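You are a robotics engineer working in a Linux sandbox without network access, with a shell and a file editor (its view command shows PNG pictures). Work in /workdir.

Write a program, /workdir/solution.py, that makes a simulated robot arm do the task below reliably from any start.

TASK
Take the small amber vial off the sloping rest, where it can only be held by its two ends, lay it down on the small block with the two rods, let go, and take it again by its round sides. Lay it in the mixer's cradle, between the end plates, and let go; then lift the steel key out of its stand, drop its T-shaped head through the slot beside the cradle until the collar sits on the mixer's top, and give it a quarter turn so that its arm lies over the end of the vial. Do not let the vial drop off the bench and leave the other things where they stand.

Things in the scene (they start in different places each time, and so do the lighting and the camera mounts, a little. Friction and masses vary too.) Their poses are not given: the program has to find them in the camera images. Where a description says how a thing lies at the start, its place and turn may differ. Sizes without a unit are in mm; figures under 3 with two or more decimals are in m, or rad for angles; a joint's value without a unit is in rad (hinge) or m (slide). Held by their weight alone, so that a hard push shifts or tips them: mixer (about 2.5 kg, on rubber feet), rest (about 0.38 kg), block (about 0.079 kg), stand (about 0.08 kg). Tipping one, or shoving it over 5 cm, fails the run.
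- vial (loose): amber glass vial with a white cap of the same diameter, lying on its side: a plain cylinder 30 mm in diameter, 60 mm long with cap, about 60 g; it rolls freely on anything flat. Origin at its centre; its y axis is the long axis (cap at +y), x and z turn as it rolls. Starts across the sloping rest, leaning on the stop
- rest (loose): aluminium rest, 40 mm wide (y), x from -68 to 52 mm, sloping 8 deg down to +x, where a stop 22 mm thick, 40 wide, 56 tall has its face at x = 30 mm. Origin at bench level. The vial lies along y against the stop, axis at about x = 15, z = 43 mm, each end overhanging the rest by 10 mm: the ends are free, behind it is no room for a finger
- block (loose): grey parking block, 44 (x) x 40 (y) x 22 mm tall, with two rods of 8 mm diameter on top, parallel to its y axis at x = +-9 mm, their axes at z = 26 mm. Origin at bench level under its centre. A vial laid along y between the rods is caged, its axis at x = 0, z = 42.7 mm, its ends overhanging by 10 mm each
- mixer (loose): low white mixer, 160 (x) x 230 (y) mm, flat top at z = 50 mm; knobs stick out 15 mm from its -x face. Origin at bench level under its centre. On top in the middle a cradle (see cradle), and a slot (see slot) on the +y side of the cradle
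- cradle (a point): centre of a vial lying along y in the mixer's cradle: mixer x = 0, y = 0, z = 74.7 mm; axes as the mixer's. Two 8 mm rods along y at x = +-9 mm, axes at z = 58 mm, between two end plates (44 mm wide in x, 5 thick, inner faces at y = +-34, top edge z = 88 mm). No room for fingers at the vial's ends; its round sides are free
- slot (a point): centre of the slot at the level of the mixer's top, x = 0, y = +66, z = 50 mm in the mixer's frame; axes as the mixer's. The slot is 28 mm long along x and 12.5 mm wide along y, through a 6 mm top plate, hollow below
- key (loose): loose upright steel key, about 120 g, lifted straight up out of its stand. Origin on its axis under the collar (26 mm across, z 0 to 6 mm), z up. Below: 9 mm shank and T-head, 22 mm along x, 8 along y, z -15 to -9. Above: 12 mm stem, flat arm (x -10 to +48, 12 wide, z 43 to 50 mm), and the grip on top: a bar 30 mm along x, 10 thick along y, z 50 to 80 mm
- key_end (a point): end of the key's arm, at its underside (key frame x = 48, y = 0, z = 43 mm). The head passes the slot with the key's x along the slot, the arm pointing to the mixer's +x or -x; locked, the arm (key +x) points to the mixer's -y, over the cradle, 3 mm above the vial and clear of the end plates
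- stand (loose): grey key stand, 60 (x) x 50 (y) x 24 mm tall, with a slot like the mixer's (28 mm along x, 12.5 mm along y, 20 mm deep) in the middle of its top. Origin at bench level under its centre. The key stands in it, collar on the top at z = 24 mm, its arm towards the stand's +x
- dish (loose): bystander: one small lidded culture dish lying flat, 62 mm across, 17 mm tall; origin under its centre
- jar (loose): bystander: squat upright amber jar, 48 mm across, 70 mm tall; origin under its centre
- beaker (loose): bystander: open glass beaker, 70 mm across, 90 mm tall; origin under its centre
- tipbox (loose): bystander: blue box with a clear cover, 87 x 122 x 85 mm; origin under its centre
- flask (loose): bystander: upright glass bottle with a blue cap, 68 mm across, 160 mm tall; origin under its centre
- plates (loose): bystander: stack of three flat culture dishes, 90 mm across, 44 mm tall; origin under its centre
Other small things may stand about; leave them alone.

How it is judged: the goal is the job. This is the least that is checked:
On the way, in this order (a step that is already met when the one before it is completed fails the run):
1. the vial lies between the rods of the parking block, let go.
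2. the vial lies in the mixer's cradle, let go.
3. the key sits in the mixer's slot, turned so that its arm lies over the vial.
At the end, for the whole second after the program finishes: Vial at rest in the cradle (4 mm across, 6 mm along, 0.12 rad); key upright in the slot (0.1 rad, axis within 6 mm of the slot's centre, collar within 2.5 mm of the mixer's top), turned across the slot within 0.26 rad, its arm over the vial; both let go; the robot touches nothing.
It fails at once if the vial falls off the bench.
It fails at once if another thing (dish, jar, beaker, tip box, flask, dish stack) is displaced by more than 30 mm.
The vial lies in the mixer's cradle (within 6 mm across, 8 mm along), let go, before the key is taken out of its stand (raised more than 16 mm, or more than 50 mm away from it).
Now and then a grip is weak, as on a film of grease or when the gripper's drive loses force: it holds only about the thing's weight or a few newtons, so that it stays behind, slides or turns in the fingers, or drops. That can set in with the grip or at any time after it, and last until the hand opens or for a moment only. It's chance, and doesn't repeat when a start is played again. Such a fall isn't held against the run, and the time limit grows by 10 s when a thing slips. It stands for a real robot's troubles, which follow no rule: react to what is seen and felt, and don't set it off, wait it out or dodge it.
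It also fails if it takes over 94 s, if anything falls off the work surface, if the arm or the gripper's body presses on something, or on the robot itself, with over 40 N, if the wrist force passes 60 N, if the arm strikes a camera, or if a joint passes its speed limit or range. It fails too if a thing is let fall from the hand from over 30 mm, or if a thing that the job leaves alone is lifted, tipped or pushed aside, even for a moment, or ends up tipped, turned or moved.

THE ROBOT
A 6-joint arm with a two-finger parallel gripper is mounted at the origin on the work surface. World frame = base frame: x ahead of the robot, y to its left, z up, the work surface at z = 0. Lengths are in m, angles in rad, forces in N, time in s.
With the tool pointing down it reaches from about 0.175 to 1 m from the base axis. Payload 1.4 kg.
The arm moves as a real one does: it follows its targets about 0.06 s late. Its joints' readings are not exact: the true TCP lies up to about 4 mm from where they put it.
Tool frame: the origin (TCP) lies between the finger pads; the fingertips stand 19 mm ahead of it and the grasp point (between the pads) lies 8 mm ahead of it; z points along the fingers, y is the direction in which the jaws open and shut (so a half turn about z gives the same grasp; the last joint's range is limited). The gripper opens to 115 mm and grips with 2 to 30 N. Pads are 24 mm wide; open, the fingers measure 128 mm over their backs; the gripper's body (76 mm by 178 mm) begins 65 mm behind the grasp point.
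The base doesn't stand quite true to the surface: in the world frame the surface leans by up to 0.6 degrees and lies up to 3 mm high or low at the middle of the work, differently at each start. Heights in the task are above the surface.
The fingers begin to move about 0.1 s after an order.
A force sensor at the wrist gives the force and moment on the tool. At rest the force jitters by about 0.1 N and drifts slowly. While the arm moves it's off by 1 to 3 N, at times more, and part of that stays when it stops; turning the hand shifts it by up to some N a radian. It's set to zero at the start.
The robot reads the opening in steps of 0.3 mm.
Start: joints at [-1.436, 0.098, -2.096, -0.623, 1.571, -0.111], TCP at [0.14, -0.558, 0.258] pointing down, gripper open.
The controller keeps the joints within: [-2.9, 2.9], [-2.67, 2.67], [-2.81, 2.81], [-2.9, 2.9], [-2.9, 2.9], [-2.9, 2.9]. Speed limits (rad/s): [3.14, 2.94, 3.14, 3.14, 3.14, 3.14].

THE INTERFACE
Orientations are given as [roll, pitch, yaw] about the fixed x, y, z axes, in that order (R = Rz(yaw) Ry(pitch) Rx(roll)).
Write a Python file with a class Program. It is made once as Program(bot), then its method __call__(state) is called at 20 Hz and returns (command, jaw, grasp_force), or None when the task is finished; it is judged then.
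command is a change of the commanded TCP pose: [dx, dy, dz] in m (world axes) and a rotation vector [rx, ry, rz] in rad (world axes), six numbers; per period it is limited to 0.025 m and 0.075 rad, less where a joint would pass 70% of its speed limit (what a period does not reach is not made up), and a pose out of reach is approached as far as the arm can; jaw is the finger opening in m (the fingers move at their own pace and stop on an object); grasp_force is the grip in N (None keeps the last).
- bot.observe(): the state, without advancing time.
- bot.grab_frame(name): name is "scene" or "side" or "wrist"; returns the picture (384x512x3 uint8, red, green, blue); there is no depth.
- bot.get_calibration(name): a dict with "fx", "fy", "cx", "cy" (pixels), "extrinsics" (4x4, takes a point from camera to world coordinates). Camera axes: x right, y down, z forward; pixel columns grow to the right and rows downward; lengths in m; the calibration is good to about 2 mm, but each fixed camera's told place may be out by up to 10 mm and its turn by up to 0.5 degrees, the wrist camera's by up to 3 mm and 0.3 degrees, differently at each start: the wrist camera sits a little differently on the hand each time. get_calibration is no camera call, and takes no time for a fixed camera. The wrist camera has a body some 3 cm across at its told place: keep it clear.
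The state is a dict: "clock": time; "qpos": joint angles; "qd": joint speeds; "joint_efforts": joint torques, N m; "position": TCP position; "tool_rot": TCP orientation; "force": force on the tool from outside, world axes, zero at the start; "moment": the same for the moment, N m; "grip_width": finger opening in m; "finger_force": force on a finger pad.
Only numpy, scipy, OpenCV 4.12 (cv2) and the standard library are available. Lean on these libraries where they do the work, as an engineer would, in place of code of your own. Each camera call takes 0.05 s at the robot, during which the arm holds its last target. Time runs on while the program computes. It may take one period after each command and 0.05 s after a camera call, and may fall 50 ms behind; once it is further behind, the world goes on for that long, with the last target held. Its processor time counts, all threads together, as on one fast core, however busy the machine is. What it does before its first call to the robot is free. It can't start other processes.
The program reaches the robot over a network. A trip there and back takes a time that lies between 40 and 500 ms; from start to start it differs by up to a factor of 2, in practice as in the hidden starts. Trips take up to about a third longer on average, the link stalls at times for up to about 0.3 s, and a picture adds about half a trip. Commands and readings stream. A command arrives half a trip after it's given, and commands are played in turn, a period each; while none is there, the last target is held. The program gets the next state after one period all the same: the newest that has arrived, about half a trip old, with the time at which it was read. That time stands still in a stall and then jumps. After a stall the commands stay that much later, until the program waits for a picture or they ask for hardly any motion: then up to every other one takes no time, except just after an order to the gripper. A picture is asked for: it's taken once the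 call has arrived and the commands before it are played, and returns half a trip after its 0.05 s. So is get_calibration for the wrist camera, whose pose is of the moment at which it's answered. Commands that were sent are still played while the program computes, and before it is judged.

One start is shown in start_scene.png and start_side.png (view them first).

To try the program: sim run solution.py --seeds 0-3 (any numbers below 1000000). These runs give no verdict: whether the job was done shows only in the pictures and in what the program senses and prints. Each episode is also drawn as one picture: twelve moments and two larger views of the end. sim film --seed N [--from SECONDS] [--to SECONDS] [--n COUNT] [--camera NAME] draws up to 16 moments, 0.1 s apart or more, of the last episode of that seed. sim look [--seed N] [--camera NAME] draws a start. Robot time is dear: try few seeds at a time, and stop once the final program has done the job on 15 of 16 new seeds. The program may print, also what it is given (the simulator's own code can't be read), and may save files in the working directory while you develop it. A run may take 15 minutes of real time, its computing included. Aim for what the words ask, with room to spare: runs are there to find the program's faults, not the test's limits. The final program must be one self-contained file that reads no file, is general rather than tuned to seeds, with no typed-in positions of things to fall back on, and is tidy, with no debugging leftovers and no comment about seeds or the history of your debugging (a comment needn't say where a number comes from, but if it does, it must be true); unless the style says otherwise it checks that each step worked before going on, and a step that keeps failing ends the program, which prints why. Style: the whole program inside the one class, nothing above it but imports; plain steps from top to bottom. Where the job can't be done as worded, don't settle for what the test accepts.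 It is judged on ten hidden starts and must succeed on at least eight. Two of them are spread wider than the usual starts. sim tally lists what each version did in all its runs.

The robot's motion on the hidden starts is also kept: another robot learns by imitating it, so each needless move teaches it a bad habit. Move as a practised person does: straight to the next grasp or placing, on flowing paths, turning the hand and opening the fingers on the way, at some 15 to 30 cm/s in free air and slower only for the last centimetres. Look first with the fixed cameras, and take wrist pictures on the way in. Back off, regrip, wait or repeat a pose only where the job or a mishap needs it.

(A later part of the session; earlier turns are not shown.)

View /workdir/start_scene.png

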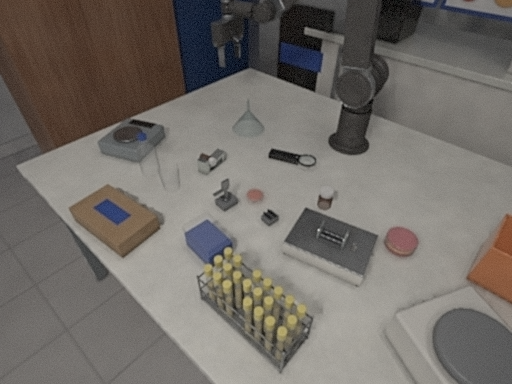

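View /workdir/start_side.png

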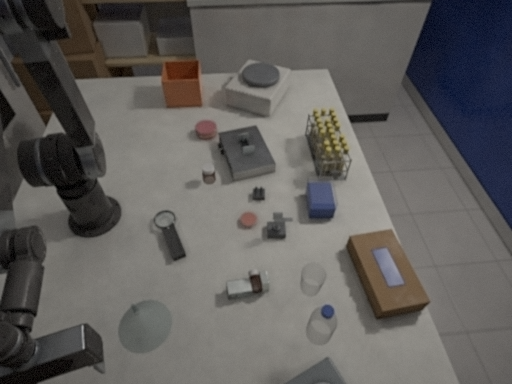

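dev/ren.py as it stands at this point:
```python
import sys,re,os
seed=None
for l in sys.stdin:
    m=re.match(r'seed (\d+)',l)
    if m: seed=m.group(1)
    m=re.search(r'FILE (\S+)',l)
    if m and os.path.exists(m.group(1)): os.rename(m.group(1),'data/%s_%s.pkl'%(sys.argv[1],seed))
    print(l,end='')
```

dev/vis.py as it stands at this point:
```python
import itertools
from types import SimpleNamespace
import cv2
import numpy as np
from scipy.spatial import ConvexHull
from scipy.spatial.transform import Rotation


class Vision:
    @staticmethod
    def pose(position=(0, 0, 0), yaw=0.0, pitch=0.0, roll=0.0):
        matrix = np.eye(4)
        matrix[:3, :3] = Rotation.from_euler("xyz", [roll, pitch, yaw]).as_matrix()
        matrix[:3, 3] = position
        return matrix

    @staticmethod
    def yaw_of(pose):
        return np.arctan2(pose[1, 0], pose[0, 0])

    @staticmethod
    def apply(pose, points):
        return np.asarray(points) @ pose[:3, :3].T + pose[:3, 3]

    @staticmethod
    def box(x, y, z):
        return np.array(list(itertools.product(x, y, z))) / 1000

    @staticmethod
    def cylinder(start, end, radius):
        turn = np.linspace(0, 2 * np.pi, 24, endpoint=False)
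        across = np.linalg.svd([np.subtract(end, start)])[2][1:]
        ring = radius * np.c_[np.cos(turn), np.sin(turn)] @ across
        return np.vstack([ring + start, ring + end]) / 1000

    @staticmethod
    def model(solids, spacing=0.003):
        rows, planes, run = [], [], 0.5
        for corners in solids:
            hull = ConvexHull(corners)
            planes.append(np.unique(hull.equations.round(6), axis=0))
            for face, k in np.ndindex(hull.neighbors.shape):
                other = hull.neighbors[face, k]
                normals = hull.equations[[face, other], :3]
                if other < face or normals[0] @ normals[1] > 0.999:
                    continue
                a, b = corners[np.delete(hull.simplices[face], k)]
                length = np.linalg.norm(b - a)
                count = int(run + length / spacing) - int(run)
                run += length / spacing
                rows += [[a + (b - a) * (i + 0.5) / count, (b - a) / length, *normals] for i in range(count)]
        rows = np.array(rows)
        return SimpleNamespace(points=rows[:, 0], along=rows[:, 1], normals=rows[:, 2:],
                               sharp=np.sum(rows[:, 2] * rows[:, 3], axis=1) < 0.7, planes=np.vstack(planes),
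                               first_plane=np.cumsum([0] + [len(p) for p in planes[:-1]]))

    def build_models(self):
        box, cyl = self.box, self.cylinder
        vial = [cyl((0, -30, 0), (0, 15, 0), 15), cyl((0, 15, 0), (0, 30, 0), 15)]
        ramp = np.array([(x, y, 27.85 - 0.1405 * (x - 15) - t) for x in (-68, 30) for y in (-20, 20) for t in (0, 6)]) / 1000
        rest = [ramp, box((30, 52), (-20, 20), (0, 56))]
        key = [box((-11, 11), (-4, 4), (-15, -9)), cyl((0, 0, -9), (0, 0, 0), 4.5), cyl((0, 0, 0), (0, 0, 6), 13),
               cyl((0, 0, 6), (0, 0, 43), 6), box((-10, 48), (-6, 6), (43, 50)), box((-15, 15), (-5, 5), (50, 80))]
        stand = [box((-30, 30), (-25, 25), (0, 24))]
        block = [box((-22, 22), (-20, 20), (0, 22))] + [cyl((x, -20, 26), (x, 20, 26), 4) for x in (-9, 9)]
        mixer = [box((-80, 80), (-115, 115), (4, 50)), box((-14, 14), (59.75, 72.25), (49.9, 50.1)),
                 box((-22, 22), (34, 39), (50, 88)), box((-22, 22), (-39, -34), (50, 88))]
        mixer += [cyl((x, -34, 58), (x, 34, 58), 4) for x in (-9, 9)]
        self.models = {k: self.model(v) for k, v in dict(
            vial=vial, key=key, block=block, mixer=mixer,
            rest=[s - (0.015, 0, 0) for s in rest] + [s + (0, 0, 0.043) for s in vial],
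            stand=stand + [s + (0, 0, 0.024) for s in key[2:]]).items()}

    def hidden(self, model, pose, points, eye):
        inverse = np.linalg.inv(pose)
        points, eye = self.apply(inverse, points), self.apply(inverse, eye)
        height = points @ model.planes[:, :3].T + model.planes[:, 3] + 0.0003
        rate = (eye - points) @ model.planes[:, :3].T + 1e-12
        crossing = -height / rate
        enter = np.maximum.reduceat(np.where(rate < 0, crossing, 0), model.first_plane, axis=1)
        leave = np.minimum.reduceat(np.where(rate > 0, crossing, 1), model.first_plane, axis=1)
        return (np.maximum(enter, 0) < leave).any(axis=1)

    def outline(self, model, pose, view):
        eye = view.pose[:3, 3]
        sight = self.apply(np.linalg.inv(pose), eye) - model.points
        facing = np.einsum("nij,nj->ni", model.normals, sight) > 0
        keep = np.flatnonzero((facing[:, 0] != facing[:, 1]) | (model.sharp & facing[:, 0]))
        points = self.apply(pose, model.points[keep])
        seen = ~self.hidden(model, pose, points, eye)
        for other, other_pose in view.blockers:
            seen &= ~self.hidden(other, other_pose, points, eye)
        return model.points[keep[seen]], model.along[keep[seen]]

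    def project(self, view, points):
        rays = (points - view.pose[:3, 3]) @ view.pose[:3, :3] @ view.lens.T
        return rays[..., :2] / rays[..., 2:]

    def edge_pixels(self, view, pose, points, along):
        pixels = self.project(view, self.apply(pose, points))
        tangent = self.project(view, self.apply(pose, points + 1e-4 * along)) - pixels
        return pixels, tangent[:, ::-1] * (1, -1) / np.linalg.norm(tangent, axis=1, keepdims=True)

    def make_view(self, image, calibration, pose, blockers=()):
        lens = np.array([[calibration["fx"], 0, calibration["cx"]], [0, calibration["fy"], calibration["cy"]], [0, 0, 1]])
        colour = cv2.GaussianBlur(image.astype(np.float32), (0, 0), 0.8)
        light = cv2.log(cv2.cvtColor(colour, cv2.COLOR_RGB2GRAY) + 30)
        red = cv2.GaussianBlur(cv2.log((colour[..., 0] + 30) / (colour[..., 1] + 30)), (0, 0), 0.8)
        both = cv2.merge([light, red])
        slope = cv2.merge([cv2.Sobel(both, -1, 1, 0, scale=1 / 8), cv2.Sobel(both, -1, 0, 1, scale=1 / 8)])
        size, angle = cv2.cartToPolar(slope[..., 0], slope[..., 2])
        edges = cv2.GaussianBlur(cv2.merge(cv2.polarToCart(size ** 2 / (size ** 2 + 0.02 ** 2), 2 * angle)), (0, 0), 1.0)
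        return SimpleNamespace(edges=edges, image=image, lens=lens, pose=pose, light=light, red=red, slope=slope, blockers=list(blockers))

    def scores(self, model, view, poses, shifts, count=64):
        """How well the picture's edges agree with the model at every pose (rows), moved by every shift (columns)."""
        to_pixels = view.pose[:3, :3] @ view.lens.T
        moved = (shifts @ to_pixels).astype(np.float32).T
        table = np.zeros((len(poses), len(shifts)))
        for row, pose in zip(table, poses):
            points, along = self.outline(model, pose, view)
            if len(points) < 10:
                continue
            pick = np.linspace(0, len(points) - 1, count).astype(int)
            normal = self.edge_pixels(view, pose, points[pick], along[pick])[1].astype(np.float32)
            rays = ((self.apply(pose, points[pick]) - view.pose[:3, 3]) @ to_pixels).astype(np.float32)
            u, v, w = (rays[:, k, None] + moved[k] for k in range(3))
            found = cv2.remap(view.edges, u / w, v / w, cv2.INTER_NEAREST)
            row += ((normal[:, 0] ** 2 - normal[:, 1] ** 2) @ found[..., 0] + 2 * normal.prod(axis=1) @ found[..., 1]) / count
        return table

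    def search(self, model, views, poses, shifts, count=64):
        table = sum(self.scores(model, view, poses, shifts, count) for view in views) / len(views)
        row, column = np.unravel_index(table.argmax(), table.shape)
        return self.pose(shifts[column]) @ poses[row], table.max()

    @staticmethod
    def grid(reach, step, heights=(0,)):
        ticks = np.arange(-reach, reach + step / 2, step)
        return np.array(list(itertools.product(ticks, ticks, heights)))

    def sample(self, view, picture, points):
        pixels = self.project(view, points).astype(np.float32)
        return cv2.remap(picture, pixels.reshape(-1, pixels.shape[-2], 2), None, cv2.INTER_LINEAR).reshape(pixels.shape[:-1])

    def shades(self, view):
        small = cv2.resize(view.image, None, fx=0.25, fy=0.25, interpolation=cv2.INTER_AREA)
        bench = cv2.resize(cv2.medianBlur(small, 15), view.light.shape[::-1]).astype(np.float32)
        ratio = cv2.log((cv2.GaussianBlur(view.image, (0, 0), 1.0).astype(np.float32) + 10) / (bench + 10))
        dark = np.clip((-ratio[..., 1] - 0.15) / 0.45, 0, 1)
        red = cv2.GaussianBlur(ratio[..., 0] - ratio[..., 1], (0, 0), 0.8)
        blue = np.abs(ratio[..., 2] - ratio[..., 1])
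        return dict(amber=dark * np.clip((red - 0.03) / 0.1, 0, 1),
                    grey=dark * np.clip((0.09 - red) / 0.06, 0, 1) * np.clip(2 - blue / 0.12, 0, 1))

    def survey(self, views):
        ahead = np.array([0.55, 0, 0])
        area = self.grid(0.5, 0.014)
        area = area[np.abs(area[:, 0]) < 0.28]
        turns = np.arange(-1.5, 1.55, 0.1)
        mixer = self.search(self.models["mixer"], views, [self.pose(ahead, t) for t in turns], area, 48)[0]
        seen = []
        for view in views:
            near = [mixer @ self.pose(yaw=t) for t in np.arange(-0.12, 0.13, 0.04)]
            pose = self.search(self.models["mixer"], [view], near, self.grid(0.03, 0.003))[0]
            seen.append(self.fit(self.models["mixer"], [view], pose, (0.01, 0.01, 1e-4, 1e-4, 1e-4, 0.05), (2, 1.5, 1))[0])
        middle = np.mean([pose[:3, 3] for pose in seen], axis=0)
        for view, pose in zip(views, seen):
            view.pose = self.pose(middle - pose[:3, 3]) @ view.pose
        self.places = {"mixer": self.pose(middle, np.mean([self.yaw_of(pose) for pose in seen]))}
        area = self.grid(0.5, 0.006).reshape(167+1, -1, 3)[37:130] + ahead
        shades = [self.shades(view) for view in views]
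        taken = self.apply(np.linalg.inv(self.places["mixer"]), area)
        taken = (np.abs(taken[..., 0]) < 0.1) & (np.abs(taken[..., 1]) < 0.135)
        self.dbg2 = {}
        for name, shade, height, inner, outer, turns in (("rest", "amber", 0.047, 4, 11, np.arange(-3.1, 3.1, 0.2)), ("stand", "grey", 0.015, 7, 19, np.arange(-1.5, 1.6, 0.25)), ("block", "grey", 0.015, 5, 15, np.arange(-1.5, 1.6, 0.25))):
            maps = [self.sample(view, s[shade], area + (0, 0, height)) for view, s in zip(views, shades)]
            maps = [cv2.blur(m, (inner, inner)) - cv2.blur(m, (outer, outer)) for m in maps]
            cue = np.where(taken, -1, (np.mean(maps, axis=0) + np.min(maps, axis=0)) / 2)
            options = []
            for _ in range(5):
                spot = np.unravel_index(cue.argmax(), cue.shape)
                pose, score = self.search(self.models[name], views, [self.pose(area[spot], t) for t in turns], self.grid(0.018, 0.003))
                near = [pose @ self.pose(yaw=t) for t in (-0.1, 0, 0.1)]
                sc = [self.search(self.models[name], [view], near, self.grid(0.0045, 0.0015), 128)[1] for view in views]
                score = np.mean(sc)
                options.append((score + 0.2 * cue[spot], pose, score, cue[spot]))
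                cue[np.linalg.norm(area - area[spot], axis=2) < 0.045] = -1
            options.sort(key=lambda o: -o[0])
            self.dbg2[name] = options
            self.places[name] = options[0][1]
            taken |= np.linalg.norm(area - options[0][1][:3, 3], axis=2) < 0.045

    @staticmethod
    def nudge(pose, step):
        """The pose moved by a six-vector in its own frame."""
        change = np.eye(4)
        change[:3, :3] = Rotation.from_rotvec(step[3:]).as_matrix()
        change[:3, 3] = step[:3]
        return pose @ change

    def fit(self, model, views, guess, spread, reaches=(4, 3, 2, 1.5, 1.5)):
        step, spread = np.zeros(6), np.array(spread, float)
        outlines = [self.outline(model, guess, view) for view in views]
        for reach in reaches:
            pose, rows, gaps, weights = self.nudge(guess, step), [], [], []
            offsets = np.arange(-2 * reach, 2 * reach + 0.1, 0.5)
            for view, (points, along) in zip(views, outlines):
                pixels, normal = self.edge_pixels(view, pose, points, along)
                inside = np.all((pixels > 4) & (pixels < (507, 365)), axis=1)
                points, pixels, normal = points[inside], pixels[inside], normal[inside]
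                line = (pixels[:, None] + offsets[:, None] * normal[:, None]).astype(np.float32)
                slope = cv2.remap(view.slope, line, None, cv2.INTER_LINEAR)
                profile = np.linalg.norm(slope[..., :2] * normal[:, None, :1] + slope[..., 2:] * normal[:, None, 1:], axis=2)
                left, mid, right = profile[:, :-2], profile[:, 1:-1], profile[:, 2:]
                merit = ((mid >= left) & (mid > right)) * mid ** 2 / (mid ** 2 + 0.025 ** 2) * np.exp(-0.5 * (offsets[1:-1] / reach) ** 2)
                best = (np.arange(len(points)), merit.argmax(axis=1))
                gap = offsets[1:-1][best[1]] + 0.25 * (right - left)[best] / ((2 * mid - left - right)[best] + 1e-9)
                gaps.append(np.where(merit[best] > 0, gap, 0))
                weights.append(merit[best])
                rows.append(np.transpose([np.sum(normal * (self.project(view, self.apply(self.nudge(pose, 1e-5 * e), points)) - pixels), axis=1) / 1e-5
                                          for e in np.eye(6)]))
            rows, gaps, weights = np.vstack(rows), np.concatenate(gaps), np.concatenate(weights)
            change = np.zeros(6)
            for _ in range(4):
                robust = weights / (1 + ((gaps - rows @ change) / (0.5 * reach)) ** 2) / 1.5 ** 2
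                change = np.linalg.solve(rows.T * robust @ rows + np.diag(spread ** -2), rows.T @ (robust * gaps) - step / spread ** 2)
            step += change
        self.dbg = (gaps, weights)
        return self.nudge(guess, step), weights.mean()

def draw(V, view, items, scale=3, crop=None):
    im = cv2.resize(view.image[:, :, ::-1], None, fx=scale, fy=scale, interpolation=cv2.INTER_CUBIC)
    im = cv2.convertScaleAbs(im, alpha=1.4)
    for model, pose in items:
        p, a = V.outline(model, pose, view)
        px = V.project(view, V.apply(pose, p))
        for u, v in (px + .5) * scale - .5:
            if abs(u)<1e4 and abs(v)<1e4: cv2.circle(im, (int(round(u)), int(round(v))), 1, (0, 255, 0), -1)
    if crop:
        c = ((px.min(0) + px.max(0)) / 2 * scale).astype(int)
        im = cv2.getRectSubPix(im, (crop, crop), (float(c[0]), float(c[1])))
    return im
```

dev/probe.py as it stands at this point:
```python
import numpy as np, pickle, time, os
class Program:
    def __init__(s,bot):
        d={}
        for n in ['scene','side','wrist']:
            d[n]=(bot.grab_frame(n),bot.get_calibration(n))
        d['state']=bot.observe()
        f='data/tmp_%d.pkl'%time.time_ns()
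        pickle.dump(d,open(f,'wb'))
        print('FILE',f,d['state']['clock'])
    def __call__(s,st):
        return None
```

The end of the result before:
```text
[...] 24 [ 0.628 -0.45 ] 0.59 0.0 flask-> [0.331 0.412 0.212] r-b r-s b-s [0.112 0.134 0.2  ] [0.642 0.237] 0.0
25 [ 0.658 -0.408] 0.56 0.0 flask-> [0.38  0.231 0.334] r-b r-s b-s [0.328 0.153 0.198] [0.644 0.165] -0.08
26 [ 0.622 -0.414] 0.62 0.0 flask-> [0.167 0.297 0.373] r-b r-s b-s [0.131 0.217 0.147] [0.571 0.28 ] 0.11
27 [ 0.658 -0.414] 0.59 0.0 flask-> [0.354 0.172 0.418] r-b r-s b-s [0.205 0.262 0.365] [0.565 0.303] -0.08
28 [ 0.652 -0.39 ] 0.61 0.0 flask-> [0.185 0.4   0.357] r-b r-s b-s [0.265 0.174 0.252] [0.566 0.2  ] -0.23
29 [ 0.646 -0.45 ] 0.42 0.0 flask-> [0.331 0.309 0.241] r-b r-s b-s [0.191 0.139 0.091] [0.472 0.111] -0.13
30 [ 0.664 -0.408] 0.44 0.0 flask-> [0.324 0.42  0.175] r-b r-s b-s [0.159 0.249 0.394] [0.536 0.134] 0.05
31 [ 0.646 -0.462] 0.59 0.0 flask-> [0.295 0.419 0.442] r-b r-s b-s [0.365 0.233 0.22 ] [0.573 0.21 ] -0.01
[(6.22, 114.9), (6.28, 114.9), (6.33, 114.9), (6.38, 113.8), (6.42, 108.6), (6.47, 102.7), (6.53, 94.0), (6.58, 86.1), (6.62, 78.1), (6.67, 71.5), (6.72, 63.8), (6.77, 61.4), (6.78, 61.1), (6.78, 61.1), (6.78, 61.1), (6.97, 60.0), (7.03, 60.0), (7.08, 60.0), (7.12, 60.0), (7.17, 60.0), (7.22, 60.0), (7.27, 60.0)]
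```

```bash
cd /workdir; cat > solution.py <<'E'
import itertools
from types import SimpleNamespace

import cv2
import numpy as np
from scipy.ndimage import convolve1d
from scipy.spatial import ConvexHull
from scipy.spatial.transform import Rotation


class Program:
    """Vial from the rest to the block to the mixer's cradle, then lock it in with the key.

    Poses are 4x4 matrices. Things are found by matching the edges of their stated shapes: roughly in
    the fixed cameras, exactly in a wrist picture on the way in. Whatever moves the arm is a generator
    that yields one command per period.
    """

    PERIOD = 0.05
    FAST, BRISK, NEAR, FEEL = 0.28, 0.15, 0.07, 0.02  # m/s
    TURN_RATE = 1.35                                  # rad/s
    GRIP, TOUCH = 20.0, 2.5                           # N
    VIAL_AHEAD = 0.011                                # from the TCP to the axis of the held vial
    KEY_AHEAD = 0.074                                 # from the TCP to the underside of the held key's collar
    TRIES = 4

    class Mishap(Exception):
        """A step did not come out as planned."""

    def __init__(self, bot):
        cv2.setNumThreads(1)
        self.build_models()
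        self.bot = bot
        self.state = bot.observe()
        self.aim = self.coordinates(self.hand())
        self.jaw = self.state["grip_width"]
        self.held = None
        self.script = self.job()

    def __call__(self, state):
        self.state = state
        try:
            return next(self.script, None)
        except self.Mishap as reason:
            print(f"Giving up: {reason}")
            return None

    # ---------------------------------------------------------------- the job

    def job(self):
        self.survey()
        self.calibrate_wrist()
        yield from self.take_vial_off_rest()
        yield from self.lay_vial_on_block()
        yield from self.take_vial_by_sides()
        yield from self.lay_vial_in_cradle()
        yield from self.take_key()
        yield from self.lock_key()
        yield from self.glide((self.raised(self.target(), 0.06), self.BRISK))
        yield from self.wait(0.15)

    def take_vial_off_rest(self):
        in_hand = self.pose((0, 0, self.VIAL_AHEAD), roll=np.pi)
        seat = self.pose((0, 0, 0.043))
        self.jaw = 0.078
        view = yield from self.approach(self.places["rest"] @ seat @ self.inverse(in_hand), below=0.019)
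        self.locate("rest", view)
        self.vial = self.refine("vial", view, self.places["rest"] @ seat, (0.001, 0.004, 0.001, 0.005, 0.005, 0.02))
        yield from self.grasp("vial", self.vial, in_hand, 0.06)

    def lay_vial_on_block(self):
        seat = self.pose((0, 0, 0.0427))
        view = yield from self.approach(self.places["block"] @ seat @ self.inverse(self.held.in_hand), below=0.026)
        self.check_hold(view)
        self.locate("block", view, flips=(0, np.pi / 2, -np.pi / 2))
        yield from self.lay_vial(self.places["block"] @ seat, 0.076)

    def take_vial_by_sides(self):
        in_hand = self.side_grip()
        start, goal = self.target(), self.vial @ self.inverse(in_hand)
        early, late = self.coordinates(start), self.coordinates(goal)
        lift = np.array([0, 0, 0.032, 0, 0, 0])
        yield from self.glide((self.matrix(early + lift), self.BRISK),
                              (self.matrix((early + late) / 2 + lift), self.BRISK), 0.046,
                              (self.matrix(late + lift), self.BRISK), (goal, self.NEAR))
        yield from self.close("vial", in_hand, 0.03)

    def side_grip(self):
        options = []
        for turn in (np.pi / 2, -np.pi / 2):
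            in_hand = self.pose((0, 0, self.VIAL_AHEAD), yaw=turn, roll=np.pi)
            twist = max(abs(self.twist(pose @ self.inverse(in_hand))) for pose in (self.vial, self.places["mixer"]))
            options.append((twist, in_hand))
        return options[0][1] if options[0][0] < 2.7 else options[1][1]

    def lay_vial_in_cradle(self):
        seat = self.pose((0, 0, 0.0747))
        view = yield from self.approach(self.places["mixer"] @ seat @ self.inverse(self.held.in_hand), below=0.026)
        self.check_hold(view)
        self.locate("mixer", view)
        yield from self.lay_vial(self.places["mixer"] @ seat, 0.044)

    def lay_vial(self, seat, opening):
        goal = seat @ self.inverse(self.held.in_hand)
        yield from self.glide((self.raised(goal, 0.04), self.BRISK), (self.raised(goal, 0.02), self.BRISK),
                              (self.raised(goal, 0.005), self.NEAR), (self.raised(goal, -0.005), self.FEEL), feel=True)
        laid = self.hand() @ self.held.in_hand
        yield from self.release(opening)
        view = self.wrist_view()
        self.vial = self.refine("vial", view, self.level(laid), (0.004, 0.004, 0.0007, 0.02, 0.005, 0.05))
        self.note("vial off seat", self.inverse(seat) @ self.vial)

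    def take_key(self):
        seat = self.pose((0, 0, 0.024))
        in_hand = self.pose((0, 0, self.KEY_AHEAD), roll=np.pi)
        view = yield from self.approach(self.places["stand"] @ seat @ self.inverse(in_hand), below=0.019, room=0.065)
        self.locate("stand", view, flips=(0, np.pi))
        self.key = self.refine("key", view, self.places["stand"] @ seat, (0.002, 0.002, 0.001, 0.005, 0.005, 0.08))
        self.jaw = 0.03
        yield from self.grasp("key", self.key, in_hand, 0.01)

    def lock_key(self):
        seat = self.pose((0, 0.066, 0.05))
        view = yield from self.approach(self.places["mixer"] @ seat @ self.inverse(self.held.in_hand), below=self.KEY_AHEAD + 0.015)
        self.check_hold(view)
        self.locate("mixer", view)
        slot = self.places["mixer"] @ seat
        grip = self.inverse(self.held.in_hand)
        yield from self.glide((self.raised(slot, 0.045) @ grip, self.BRISK), (self.raised(slot, 0.02) @ grip, self.NEAR),
                              (self.raised(slot, -0.004) @ grip, self.FEEL), feel=True)
        self.note("key in slot", self.inverse(slot) @ self.hand() @ self.held.in_hand)
        seated = self.target() @ self.held.in_hand
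        if (self.inverse(slot) @ seated)[2, 3] > 0.006:
            raise self.Mishap("the key's head did not pass the slot")
        yield from self.glide(*[(seated @ self.pose(yaw=turn) @ grip, self.NEAR) for turn in np.linspace(0, -np.pi / 2, 7)[1:]])
        yield from self.release(0.03)
        view = self.wrist_view()
        self.key = self.refine("key", view, slot @ self.pose(yaw=-np.pi / 2), (0.002, 0.002, 0.002, 0.02, 0.02, 0.2))
        self.note("key locked", self.inverse(slot) @ self.key)

    def note(self, text, pose):
        print(f"{self.state['clock']:.2f} {text}", (pose[:3, 3] * 1000).round(1), Rotation.from_matrix(pose[:3, :3]).as_euler("xyz", degrees=True).round(1))

    # ---------------------------------------------------------------- handling

    def approach(self, goal, below, room=0.06):
        """Travel to just short of the goal, high enough for what hangs below the TCP, and take a wrist picture."""
        start = self.target()
        way = goal[:2, 3] - start[:2, 3]
        way /= max(np.linalg.norm(way), 0.05)
        height = max(self.skyline(start[:2, 3], goal[:2, 3]) + below + 0.018, goal[2, 3] + room)
        legs = []
        if start[2, 3] < height - 0.01:
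            legs = [(self.raised(start, min(0.02, height - start[2, 3])), self.BRISK), (self.raised(start, height - start[2, 3]), self.FAST)]
        yield from self.glide(*legs, (self.pose((*(-0.02 * way), height - goal[2, 3])) @ goal, self.FAST))
        yield from self.wait(0.05)
        return self.wrist_view()

    def skyline(self, start, end):
        """Height of the tallest thing along a straight way."""
        way = np.linspace(start, end, 30)
        tall = [(self.flask, 0.1, 0.16)]
        if not (self.held and self.held.name == "key"):
            tall.append((self.places["stand"][:2, 3], 0.09, 0.104))
        return max([0.09] + [height for spot, reach, height in tall if np.linalg.norm(way - spot, axis=1).min() < reach])

    def grasp(self, name, pose, in_hand, width):
        goal = pose @ self.inverse(in_hand)
        yield from self.glide((self.raised(goal, 0.045), self.BRISK), (self.raised(goal, 0.015), self.BRISK), (goal, self.NEAR))
        yield from self.close(name, in_hand, width)

    def close(self, name, in_hand, width):
        self.jaw = 0.0
        widths = []
        while len(widths) < 30:
            yield from self.wait(self.PERIOD)
            widths.append(self.state["grip_width"])
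            if len(widths) > 3 and widths[-1] < width + 0.004 and widths[-3] - widths[-1] < 0.0007:
                break
        if abs(widths[-1] - width) > 0.004:
            raise self.Mishap(f"the fingers closed to {widths[-1] * 1000:.0f} mm on the {name}")
        self.held = SimpleNamespace(name=name, in_hand=in_hand, width=widths[-1])

    def release(self, opening):
        self.held, self.jaw = None, opening
        for _ in range(30):
            yield from self.wait(self.PERIOD)
            if self.state["grip_width"] > opening - 0.006:
                break

    def check_hold(self, view):
        hand, held = self.hand(), self.held
        spread = (0.003, 0.003, 0.003, 0.03, 0.03, 0.01)
        seen = self.refine(held.name, view, hand @ held.in_hand, spread)
        self.note("in hand", self.inverse(hand @ held.in_hand) @ seen)
        view.blockers.append((self.models[held.name], seen))

    # ---------------------------------------------------------------- motion

    def glide(self, *legs, feel=False):
        """Follow (pose, speed) legs with rounded corners; a bare number among them sets the jaw from there on."""
        knots, times, orders = [self.aim], [0.0], []
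        for leg in legs:
            if np.isscalar(leg):
                orders.append((times[-1], leg))
                continue
            knots.append(self.coordinates(leg[0]))
            change = knots[-1] - knots[-2]
            times.append(times[-1] + max(np.linalg.norm(change[:3]) / leg[1], np.linalg.norm(change[3:]) / self.TURN_RATE, 1e-3))
        window = np.hanning(9)[1:-1]
        ticks = np.arange(-2, times[-1] / self.PERIOD + 4) * self.PERIOD
        path = np.transpose([np.interp(ticks, times, column) for column in np.transpose(knots)])
        path = convolve1d(path, window / window.sum(), axis=0, mode="nearest")
        forces = []
        for tick, point in zip(ticks, path):
            for start, opening in orders:
                if tick >= start:
                    self.jaw = opening
            yield self.command(point)
            if self.held and self.state["grip_width"] < self.held.width - 0.005:
                raise self.Mishap(f"the {self.held.name} slipped out of the fingers")
            forces.append(self.state["force"][2])
            if feel and tick > times[-2] and forces[-1] - np.median(forces[-12:]) > self.TOUCH:
                touched = self.coordinates(self.hand())[2]
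                yield self.command(np.r_[self.aim[:2], max(touched, self.aim[2]), self.aim[3:]])
                return True
        return False

    def wait(self, seconds):
        for _ in range(round(seconds / self.PERIOD)):
            yield self.command(self.aim)

    def command(self, point):
        turn = Rotation.from_matrix(self.matrix(point)[:3, :3] @ self.target()[:3, :3].T).as_rotvec()
        step, self.aim = point[:3] - self.aim[:3], point
        return np.r_[step, turn], self.jaw, self.GRIP

    def hand(self):
        return self.pose(self.state["position"], *self.state["tool_rot"][::-1])

    def target(self):
        return self.matrix(self.aim)

    def matrix(self, point):
        return self.pose(point[:3], point[3], point[4], point[5] + np.pi)

    def coordinates(self, pose):
        """A hand pose as position, yaw, pitch and roll from pointing down; the yaw is the one the last joint can reach."""
        roll, pitch, yaw = Rotation.from_matrix(pose[:3, :3] * (1, -1, -1)).as_euler("xyz")
        return np.r_[pose[:3, 3], yaw + self.twist(pose) - self.twist(pose, wrap=False), pitch, roll]

    def twist(self, pose, wrap=True):
        """The hand's yaw relative to the arm, which is what the last joint has to supply."""
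        angle = self.yaw_of(pose) - np.arctan2(pose[1, 3], pose[0, 3]) + 0.064 / np.hypot(*pose[:2, 3])
        return (angle + np.pi) % (2 * np.pi) - np.pi if wrap else angle

    # ---------------------------------------------------------------- finding things

    def survey(self):
        """Find the mixer, rest, stand, block and flask with the two fixed cameras."""
        views = [self.make_view(self.bot.grab_frame(name), self.bot.get_calibration(name)) for name in ("scene", "side")]
        mixer, ahead = self.models["mixer"], np.array([0.55, 0, 0])
        shifts = self.grid(0.28, 0.5, 0.014).reshape(-1, 3)
        rough = self.search(mixer, views, [self.pose(ahead, yaw) for yaw in np.arange(-1.5, 1.55, 0.1)], shifts, 48)[0]

        # Each camera's told place is a little off: shift both until they agree on the mixer.
        seen = []
        for view in views:
            pose = self.search(mixer, [view], self.turned(rough, np.arange(-0.12, 0.13, 0.04)), self.grid(0.03, 0.03, 0.003))[0]
            seen.append(self.fit(mixer, view, pose, (0.01, 0.01, 1e-4, 1e-4, 1e-4, 0.05), (2, 1.5, 1))[0])
        middle = np.mean([pose[:3, 3] for pose in seen], axis=0)
        for view, pose in zip(views, seen):
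            view.pose = self.pose(middle - pose[:3, 3]) @ view.pose
            view.shades = self.shades(view)
        self.fixed_views = views
        self.places = {"mixer": self.pose(middle, np.mean([self.yaw_of(pose) for pose in seen]))}

        area = self.grid(0.3, 0.54, 0.006) + ahead
        taken = np.all(np.abs(self.apply(self.inverse(self.places["mixer"]), area)[..., :2]) < (0.1, 0.135), axis=2)
        for name, shade, height, size, trust, yaws in (("rest", "amber", 0.047, 4, 0.3, np.arange(-3.1, 3.1, 0.2)),
                                                       ("stand", "grey", 0.015, 7, 0.1, np.arange(-1.5, 1.6, 0.25)),
                                                       ("block", "grey", 0.015, 5, 0.5, np.arange(-0.75, 0.8, 0.25))):
            cue = np.where(taken, -1, self.blobs(views, shade, area + (0, 0, height), size))
            options = []
            for _ in range(5):
                spot = np.unravel_index(cue.argmax(), cue.shape)
                pose = self.search(self.models[name], views, [self.pose(area[spot], yaw) for yaw in yaws], self.grid(0.018, 0.018, 0.003))[0]
                edges = [self.search(self.models[name], [view], self.turned(pose, (-0.1, 0, 0.1)), self.grid(0.0045, 0.0045, 0.0015), 128)[1]
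                         for view in views]
                options.append((np.mean(edges) + trust * cue[spot], pose))
                cue[np.linalg.norm(area - area[spot], axis=2) < 0.045] = -1
            self.places[name] = max(options, key=lambda option: option[0])[1]
            taken |= np.linalg.norm(area - self.places[name][:3, 3], axis=2) < 0.045

        cue = self.blobs(views, "blue", area + (0, 0, 0.152), 5)
        self.flask = area[np.unravel_index(cue.argmax(), cue.shape)][:2]

    def calibrate_wrist(self):
        """Correct the wrist camera's told mount by where it sees the finger pads."""
        image, self.wrist = self.bot.grab_frame("wrist"), self.bot.get_calibration("wrist")
        self.state = self.bot.observe()
        told = self.inverse(self.hand()) @ self.wrist["extrinsics"]
        view = self.make_view(image, dict(self.wrist, extrinsics=told))
        gap = self.state["grip_width"] * 500 + 0.2
        pads = self.model([self.box((-10.75, 10.75), (side * gap, side * (gap + 3)), (-28, 18.5)) for side in (-1, 1)], 0.001)
        shifts = self.grid(0.005, 0.005, 0.00075) + np.arange(-0.006, 0.004, 0.00075)[:, None, None, None] * (0, 0, 1)
        pose = self.search(pads, [view], [np.eye(4)], shifts, 150)[0]
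        pose, quality = self.fit(pads, view, pose, [0.003] * 6, (2, 1.5, 1.5, 1))
        self.mount = self.inverse(pose) @ told
        self.note(f"mount {quality:.2f}", pose)

    def wrist_view(self):
        image = self.bot.grab_frame("wrist")
        self.state = self.bot.observe()
        hand = self.hand()
        self.aim = self.aim + 0.6 * np.r_[hand[:3, 3] - self.aim[:3], 0, 0, 0]
        view = self.make_view(image, dict(self.wrist, extrinsics=hand @ self.mount))
        finger = self.pose((0, self.state["grip_width"] / 2, 0))
        view.blockers = [(self.models["finger"], hand @ self.pose(yaw=yaw) @ finger) for yaw in (0, np.pi)]
        view.last_row = 335
        return view

    def locate(self, name, view, flips=(0,)):
        """Update a fixture's pose from a wrist picture."""
        model = self.models[name]
        yaws = np.add.outer(flips, np.arange(-0.3, 0.31, 0.06)).ravel()
        pose, score = self.search(model, [view], self.turned(self.places[name], yaws), self.grid(0.026, 0.026, 0.002), 120)
        pose, quality = self.fit(model, view, pose, (0.005, 0.005, 0.004, 0.008, 0.008, 0.1))
        self.note(f"{name} {score:.2f} {quality:.2f} moved", self.inverse(self.places[name]) @ pose)
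        self.places[name] = pose

    def refine(self, name, view, guess, spread):
        pose, quality = self.fit(self.models[name], view, guess, spread)
        self.note(f"  refine {name} {quality:.2f}", self.inverse(guess) @ pose)
        return pose

    # ---------------------------------------------------------------- pictures

    @staticmethod
    def make_view(image, calibration):
        """A picture with its camera, its brightness and redness slopes, and its edge directions as doubled angles."""
        colour = cv2.GaussianBlur(image.astype(np.float32), (0, 0), 0.8) + 30
        light = cv2.log(cv2.cvtColor(colour, cv2.COLOR_RGB2GRAY))
        red = cv2.GaussianBlur(cv2.log(colour[..., 0] / colour[..., 1]), (0, 0), 0.8)
        slope = cv2.merge([cv2.Sobel(cv2.merge([light, red]), -1, dx, 1 - dx, scale=1 / 8) for dx in (1, 0)])
        size, angle = cv2.cartToPolar(slope[..., 0], slope[..., 2])
        edges = cv2.GaussianBlur(cv2.merge(cv2.polarToCart(size ** 2 / (size ** 2 + 0.02 ** 2), 2 * angle)), (0, 0), 1.0)
        lens = np.array([[calibration["fx"], 0, calibration["cx"]], [0, calibration["fy"], calibration["cy"]], [0, 0, 1]])
        return SimpleNamespace(image=image, slope=slope, edges=edges, lens=lens, pose=calibration["extrinsics"], blockers=[], last_row=379)

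    @staticmethod
    def shades(view):
        """How amber, dark grey or blue each pixel is, from 0 to 1, compared with the bench around it."""
        small = cv2.resize(view.image, None, fx=0.25, fy=0.25, interpolation=cv2.INTER_AREA)
        bench = cv2.resize(cv2.medianBlur(small, 15), view.image.shape[1::-1]).astype(np.float32)
        ratio = cv2.log((cv2.GaussianBlur(view.image, (0, 0), 1.0).astype(np.float32) + 10) / (bench + 10))
        dark = np.clip((-ratio[..., 1] - 0.15) / 0.45, 0, 1)
        red = cv2.GaussianBlur(ratio[..., 0] - ratio[..., 1], (0, 0), 0.8)
        blue = ratio[..., 2] - ratio[..., 1]
        return dict(amber=dark * np.clip((red - 0.03) / 0.1, 0, 1),
                    grey=dark * np.clip((0.09 - red) / 0.06, 0, 1) * np.clip(2 - np.abs(blue) / 0.12, 0, 1),
                    blue=np.clip((blue - red - 0.15) / 0.25, 0, 1))

    def blobs(self, views, shade, area, size):
        """How much each point of a grid looks like a spot of this shade, so many cells across, in all the views."""
        maps = [cv2.remap(view.shades[shade], self.project(view, area).astype(np.float32), None, cv2.INTER_LINEAR) for view in views]
        maps = [cv2.blur(each, (size, size)) - cv2.blur(each, (3 * size, 3 * size)) for each in maps]
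        return (np.mean(maps, axis=0) + np.min(maps, axis=0)) / 2

    def search(self, model, views, poses, shifts, count=64):
        """Of every pose moved by every shift, the one whose edges agree best with the pictures, and its score."""
        shifts = shifts.reshape(-1, 3)
        table = np.zeros((len(poses), len(shifts)))
        for view, (row, pose) in itertools.product(views, zip(table, poses)):
            points, along = self.outline(model, pose, view)
            if len(points) < 10:
                continue
            pick = np.linspace(0, len(points) - 1, count).astype(int)
            normal = self.edge_pixels(view, pose, points[pick], along[pick])[1].astype(np.float32)
            to_pixels = view.pose[:3, :3] @ view.lens.T
            rays = ((self.apply(pose, points[pick]) - view.pose[:3, 3]) @ to_pixels).astype(np.float32)
            moves = (shifts @ to_pixels).astype(np.float32)
            u, v, w = (np.add.outer(rays[:, k], moves[:, k]) for k in range(3))
            found = cv2.remap(view.edges, u / w, v / w, cv2.INTER_NEAREST)
            row += (normal[:, 0] ** 2 - normal[:, 1] ** 2) @ found[..., 0] + 2 * normal.prod(axis=1) @ found[..., 1]
        row, column = np.unravel_index(table.argmax(), table.shape)
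        return self.pose(shifts[column]) @ poses[row], table.max() / (count * len(views))

    def fit(self, model, view, guess, spread, reaches=(4, 3, 2, 1.5, 1.5)):
        """Pull the model's edges onto the picture's; spread is how far each of its six coordinates may stray.

        Returns the pose and the share of the outline that found an edge.
        """
        step, stiffness = np.zeros(6), np.array(spread) ** -2.0
        points, along = self.outline(model, guess, view)
        pixels = self.project(view, self.apply(guess, points))
        inside = np.all((pixels > 4) & (pixels < (507, view.last_row)), axis=1)
        points, along = points[inside], along[inside]
        if len(points) < 10:
            return guess, 0.0
        for reach in reaches:
            pose = self.nudged(guess, step)
            pixels, normal = self.edge_pixels(view, pose, points, along)
            gaps, weights = self.nearest_edges(view, pixels, normal, reach)
            moved = [self.project(view, self.apply(self.nudged(pose, 1e-5 * axis), points)) for axis in np.eye(6)]
            rows = np.sum(normal * (moved - pixels), axis=2).T / 1e-5
            change = np.zeros(6)
            for _ in range(4):
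                robust = weights / (1 + ((gaps - rows @ change) / (0.5 * reach)) ** 2) / 1.5 ** 2
                change = np.linalg.solve(rows.T * robust @ rows + np.diag(stiffness), rows.T @ (robust * gaps) - stiffness * step)
            step += change
        return self.nudged(guess, step), weights.mean()

    @staticmethod
    def nearest_edges(view, pixels, normal, reach):
        """For each pixel the distance along its normal to the most likely edge, and how likely that is."""
        offsets = np.arange(-2 * reach, 2 * reach + 0.1, 0.5)
        lines = (pixels[:, None] + offsets[:, None] * normal[:, None]).astype(np.float32)
        slope = cv2.remap(view.slope, lines, None, cv2.INTER_LINEAR)
        profile = np.linalg.norm(slope[..., :2] * normal[:, None, :1] + slope[..., 2:] * normal[:, None, 1:], axis=2)
        left, mid, right, offsets = profile[:, :-2], profile[:, 1:-1], profile[:, 2:], offsets[1:-1]
        merit = ((mid >= left) & (mid > right)) * mid ** 2 / (mid ** 2 + 0.025 ** 2) * np.exp(-0.5 * (offsets / reach) ** 2)
        best = np.arange(len(pixels)), merit.argmax(axis=1)
        return offsets[best[1]] + 0.25 * (right - left)[best] / np.maximum(2 * mid - left - right, 1e-9)[best] * (merit[best] > 0), merit[best]

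    def outline(self, model, pose, view):
        """The model's edge points that the camera can see, and their directions."""
        eye = view.pose[:3, 3]
        facing = np.einsum("nij,nj->ni", model.normals, self.apply(self.inverse(pose), eye) - model.points) > 0
        keep = np.flatnonzero((facing[:, 0] != facing[:, 1]) | (model.sharp & facing[:, 0]))
        for solid, place in [(model, pose)] + view.blockers:
            points = self.apply(self.inverse(place) @ pose, model.points[keep])
            depth = points @ solid.planes[:, :3].T + solid.planes[:, 3] + 0.0003
            rate = (self.apply(self.inverse(place), eye) - points) @ solid.planes[:, :3].T + 1e-12
            enter = np.maximum.reduceat(np.where(rate < 0, -depth / rate, 0), solid.first_plane, axis=1)
            leave = np.minimum.reduceat(np.where(rate > 0, -depth / rate, 1), solid.first_plane, axis=1)
            keep = keep[np.all(np.maximum(enter, 0) >= leave, axis=1)]
        return model.points[keep], model.along[keep]

    def edge_pixels(self, view, pose, points, along):
        pixels = self.project(view, self.apply(pose, points))
        tangent = self.project(view, self.apply(pose, points + 1e-4 * along)) - pixels
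        return pixels, tangent[:, ::-1] * (1, -1) / np.linalg.norm(tangent, axis=1, keepdims=True)

    @staticmethod
    def project(view, points):
        rays = (points - view.pose[:3, 3]) @ view.pose[:3, :3] @ view.lens.T
        return rays[..., :2] / rays[..., 2:]

    # ---------------------------------------------------------------- shapes (sizes in mm)

    def build_models(self):
        box, rod = self.box, self.rod
        vial = [rod((0, -30, 0), (0, 15, 0), 15), rod((0, 15, 0), (0, 30, 0), 15)]
        key = [box((-11, 11), (-4, 4), (-15, -9)), rod((0, 0, -9), (0, 0, 0), 4.5), rod((0, 0, 0), (0, 0, 6), 13),
               rod((0, 0, 6), (0, 0, 43), 6), box((-10, 48), (-6, 6), (43, 50)), box((-15, 15), (-5, 5), (50, 80))]
        # The rest's frame is put under the vial, 15 mm along x from its stated origin.
        ramp = box((-83, 15), (-20, 20), (22, 28))
        ramp[:, 2] -= np.tan(np.radians(8)) * ramp[:, 0]
        shapes = dict(
            vial=vial, key=key,
            rest=[ramp, box((15, 37), (-20, 20), (0, 56))] + [solid + (0, 0, 0.043) for solid in vial],
            stand=[box((-30, 30), (-25, 25), (0, 24))] + [solid + (0, 0, 0.024) for solid in key[2:]],
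            block=[box((-22, 22), (-20, 20), (0, 22))] + [rod((x, -20, 26), (x, 20, 26), 4) for x in (-9, 9)],
            mixer=[box((-80, 80), (-115, 115), (4, 50)), box((-14, 14), (59.75, 72.25), (49.9, 50.1)),
                   box((-22, 22), (34, 39), (50, 88)), box((-22, 22), (-39, -34), (50, 88)),
                   rod((-9, -34, 58), (-9, 34, 58), 4), rod((9, -34, 58), (9, 34, 58), 4)],
            finger=[np.vstack([box((-14, 14), (-1, 8), (20, 21)), box((-14, 14), (-1, 18), (-60, -59))])])
        self.models = {name: self.model(solids) for name, solids in shapes.items()}

    @staticmethod
    def model(solids, spacing=0.003):
        """Points along the edges of some convex solids, with the faces that meet there and the planes that bound each solid."""
        rows, planes, run = [], [], 0.5
        for corners in solids:
            hull = ConvexHull(corners)
            planes.append(np.unique(hull.equations.round(6), axis=0))
            for (face, corner), other in np.ndenumerate(hull.neighbors):
                normals = hull.equations[[face, other], :3]
                if other < face or normals[0] @ normals[1] > 0.999:
                    continue
                start, end = corners[np.delete(hull.simplices[face], corner)]
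                length = np.linalg.norm(end - start)
                count = int(run + length / spacing) - int(run)
                run += length / spacing
                rows += [[start + (end - start) * (i + 0.5) / count, (end - start) / length, *normals] for i in range(count)]
        rows = np.array(rows)
        return SimpleNamespace(points=rows[:, 0], along=rows[:, 1], normals=rows[:, 2:],
                               sharp=np.sum(rows[:, 2] * rows[:, 3], axis=1) < 0.7,
                               planes=np.vstack(planes), first_plane=np.cumsum([0] + [len(each) for each in planes[:-1]]))

    @staticmethod
    def box(x, y, z):
        return np.array(list(itertools.product(x, y, z))) / 1000

    @staticmethod
    def rod(start, end, radius):
        turn = np.linspace(0, 2 * np.pi, 24, endpoint=False)
        ring = radius * np.c_[np.cos(turn), np.sin(turn)] @ np.linalg.svd([np.subtract(end, start)])[2][1:]
        return np.vstack([ring + start, ring + end]) / 1000

    # ---------------------------------------------------------------- geometry

    inverse = staticmethod(np.linalg.inv)

    @staticmethod
    def pose(position=(0, 0, 0), yaw=0.0, pitch=0.0, roll=0.0):
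        matrix = np.eye(4)
        matrix[:3, :3] = Rotation.from_euler("xyz", [roll, pitch, yaw]).as_matrix()
        matrix[:3, 3] = position
        return matrix

    @staticmethod
    def nudged(pose, step):
        """The pose moved and turned by a six-vector in its own frame."""
        change = np.eye(4)
        change[:3, :3] = Rotation.from_rotvec(step[3:]).as_matrix()
        change[:3, 3] = step[:3]
        return pose @ change

    def raised(self, pose, height):
        return self.pose((0, 0, height)) @ pose

    def turned(self, pose, yaws):
        return [pose @ self.pose(yaw=yaw) for yaw in yaws]

    def level(self, pose):
        return self.pose(pose[:3, 3], self.yaw_of(pose))

    @staticmethod
    def yaw_of(pose):
        return np.arctan2(pose[1, 0], pose[0, 0])

    @staticmethod
    def apply(pose, points):
        return points @ pose[:3, :3].T + pose[:3, 3]

    @staticmethod
    def grid(reach_x, reach_y, step):
        x, y = np.meshgrid(*[np.arange(-reach, reach + step / 2, step) for reach in (reach_x, reach_y)], indexing="ij")
        return np.dstack([x, y, 0 * x])
E
cat > dev/wrap.py <<'E'

_Base = Program
import pickle, time, traceback
class _Bot:
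    def __init__(s, bot, rec): s.b, s.rec = bot, rec
    def observe(s): return s.b.observe()
    def get_calibration(s, n):
        c = s.b.get_calibration(n); s.rec['cal'][n] = c; return c
    def grab_frame(s, n):
        im = s.b.grab_frame(n); s.rec['pics'].append((n, im, s.b.observe())); return im
class Program(_Base):
    def __init__(s, bot):
        s.rec = dict(cal={}, pics=[], log=[], fits=[])
        super().__init__(_Bot(bot, s.rec))
    def fit(s, model, view, guess, spread, *a):
        r = super().fit(model, view, guess, spread, *a)
        nm = {id(m): k for k, m in s.models.items()}
        s.rec['fits'].append((nm.get(id(model)), len(s.rec['pics']) - 1, view.pose, view.lens, [(nm[id(m)], p) for m, p in view.blockers], guess, r))
        return r
    def __call__(s, st):
        try: r = super().__call__(st)
        except Exception: print(traceback.format_exc()); r = None
        r = s.tamper(st, r)
        s.rec['log'].append((dict(st), s.aim.copy(), s.jaw, s.held.name if s.held else None))
        if r is None:
            s.rec['places'] = getattr(s, 'places', None)
            f = 'data/tmp_%d.pkl' % time.time_ns(); pickle.dump(s.rec, open(f, 'wb')); print('FILE', f)
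        return r
    def tamper(s, st, r): return r
E
cat > dev/run.sh <<'E'
#!/bin/bash
cd /workdir; cat solution.py dev/wrap.py $2 > dev/logged.py
sim run dev/logged.py --seeds $1 | python3 dev/ren.py run | grep -v FILE
E
chmod +x dev/run.sh; dev/run.sh 13
```

```text
seed 13: ran (29.42 s, 0.39 s of it while the program computed)
  peaks (forces smoothed over 0.04 s; joint_speed as a share of its limit): {'wrist_N': 35.7, 'joint_speed': 0.43}
  printed:
    0.89 mount 0.79 [-1.3  1.4 -2. ] [-0.  -0.   0.2]
    3.27 rest 0.44 0.70 moved [ 6.   1.1 -0.7] [0.2 0.1 4.6]
    3.27   refine vial 0.71 [-0.4 -0.2 -0.1] [ 0.  -0.   0.3]
    6.35   refine vial 0.86 [-2.2 -0.6 -0.2] [-0.8 -0.   0.2]
    6.35 in hand [-2.2 -0.6 -0.2] [-0.8 -0.   0.2]
    6.35 block 0.64 0.88 moved [ 7.9  0.9 -2.2] [-0.  -0.   3.8]
    8.45   refine vial 0.77 [-0.6 -0.2 -0.3] [ 0.3  0.  -0.4]
    8.45 vial off seat [ 0.8 -2.1  2.4] [ 0.4  0.  -0.4]
    13.39   refine vial 0.83 [-0.1  1.5  0.9] [ 1.5 -0.   0.5]
    13.39 in hand [-0.1  1.5  0.9] [ 1.5 -0.   0.5]
    13.39 mixer 0.51 0.78 moved [7.5 1.7 0.6] [ 0.2 -0.5  0.5]
    15.56   refine vial 0.80 [-1.5  0.1 -0.4] [ 1.3 -0.   0.1]
    15.56 vial off seat [-0.5  0.6  0.7] [1.  0.5 0.1]
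    18.23 stand 0.45 0.73 moved [ 6.7 -3.2 -1.4] [-0.1  0.1 -4.1]
    18.23   refine key 0.74 [-0.  -0.1 -0.2] [-0.  -0.   0.2]
    22.85   refine key 0.80 [-2.2 -0.8  0.3] [-0.7  0.   0. ]
    22.85 in hand [-2.2 -0.8  0.3] [-0.7  0.   0. ]
    22.85 mixer 0.50 0.71 moved [-0.6 -1.   0.4] [-0.3  0.3  0. ]
    24.95 key in slot [ 0.3  0.3 -1.2] [-0.  -0.1 -0. ]
    27.18   refine key 0.66 [-1.4  0.2 -0.5] [-0.3 -0.3  1.7]
    27.18 key locked [ 0.2  1.4 -0.5] [ -0.3  -0.3 -88.3]
seed 13 drawn, picture: /workdir/pics/film_36_13.png
1 run
```

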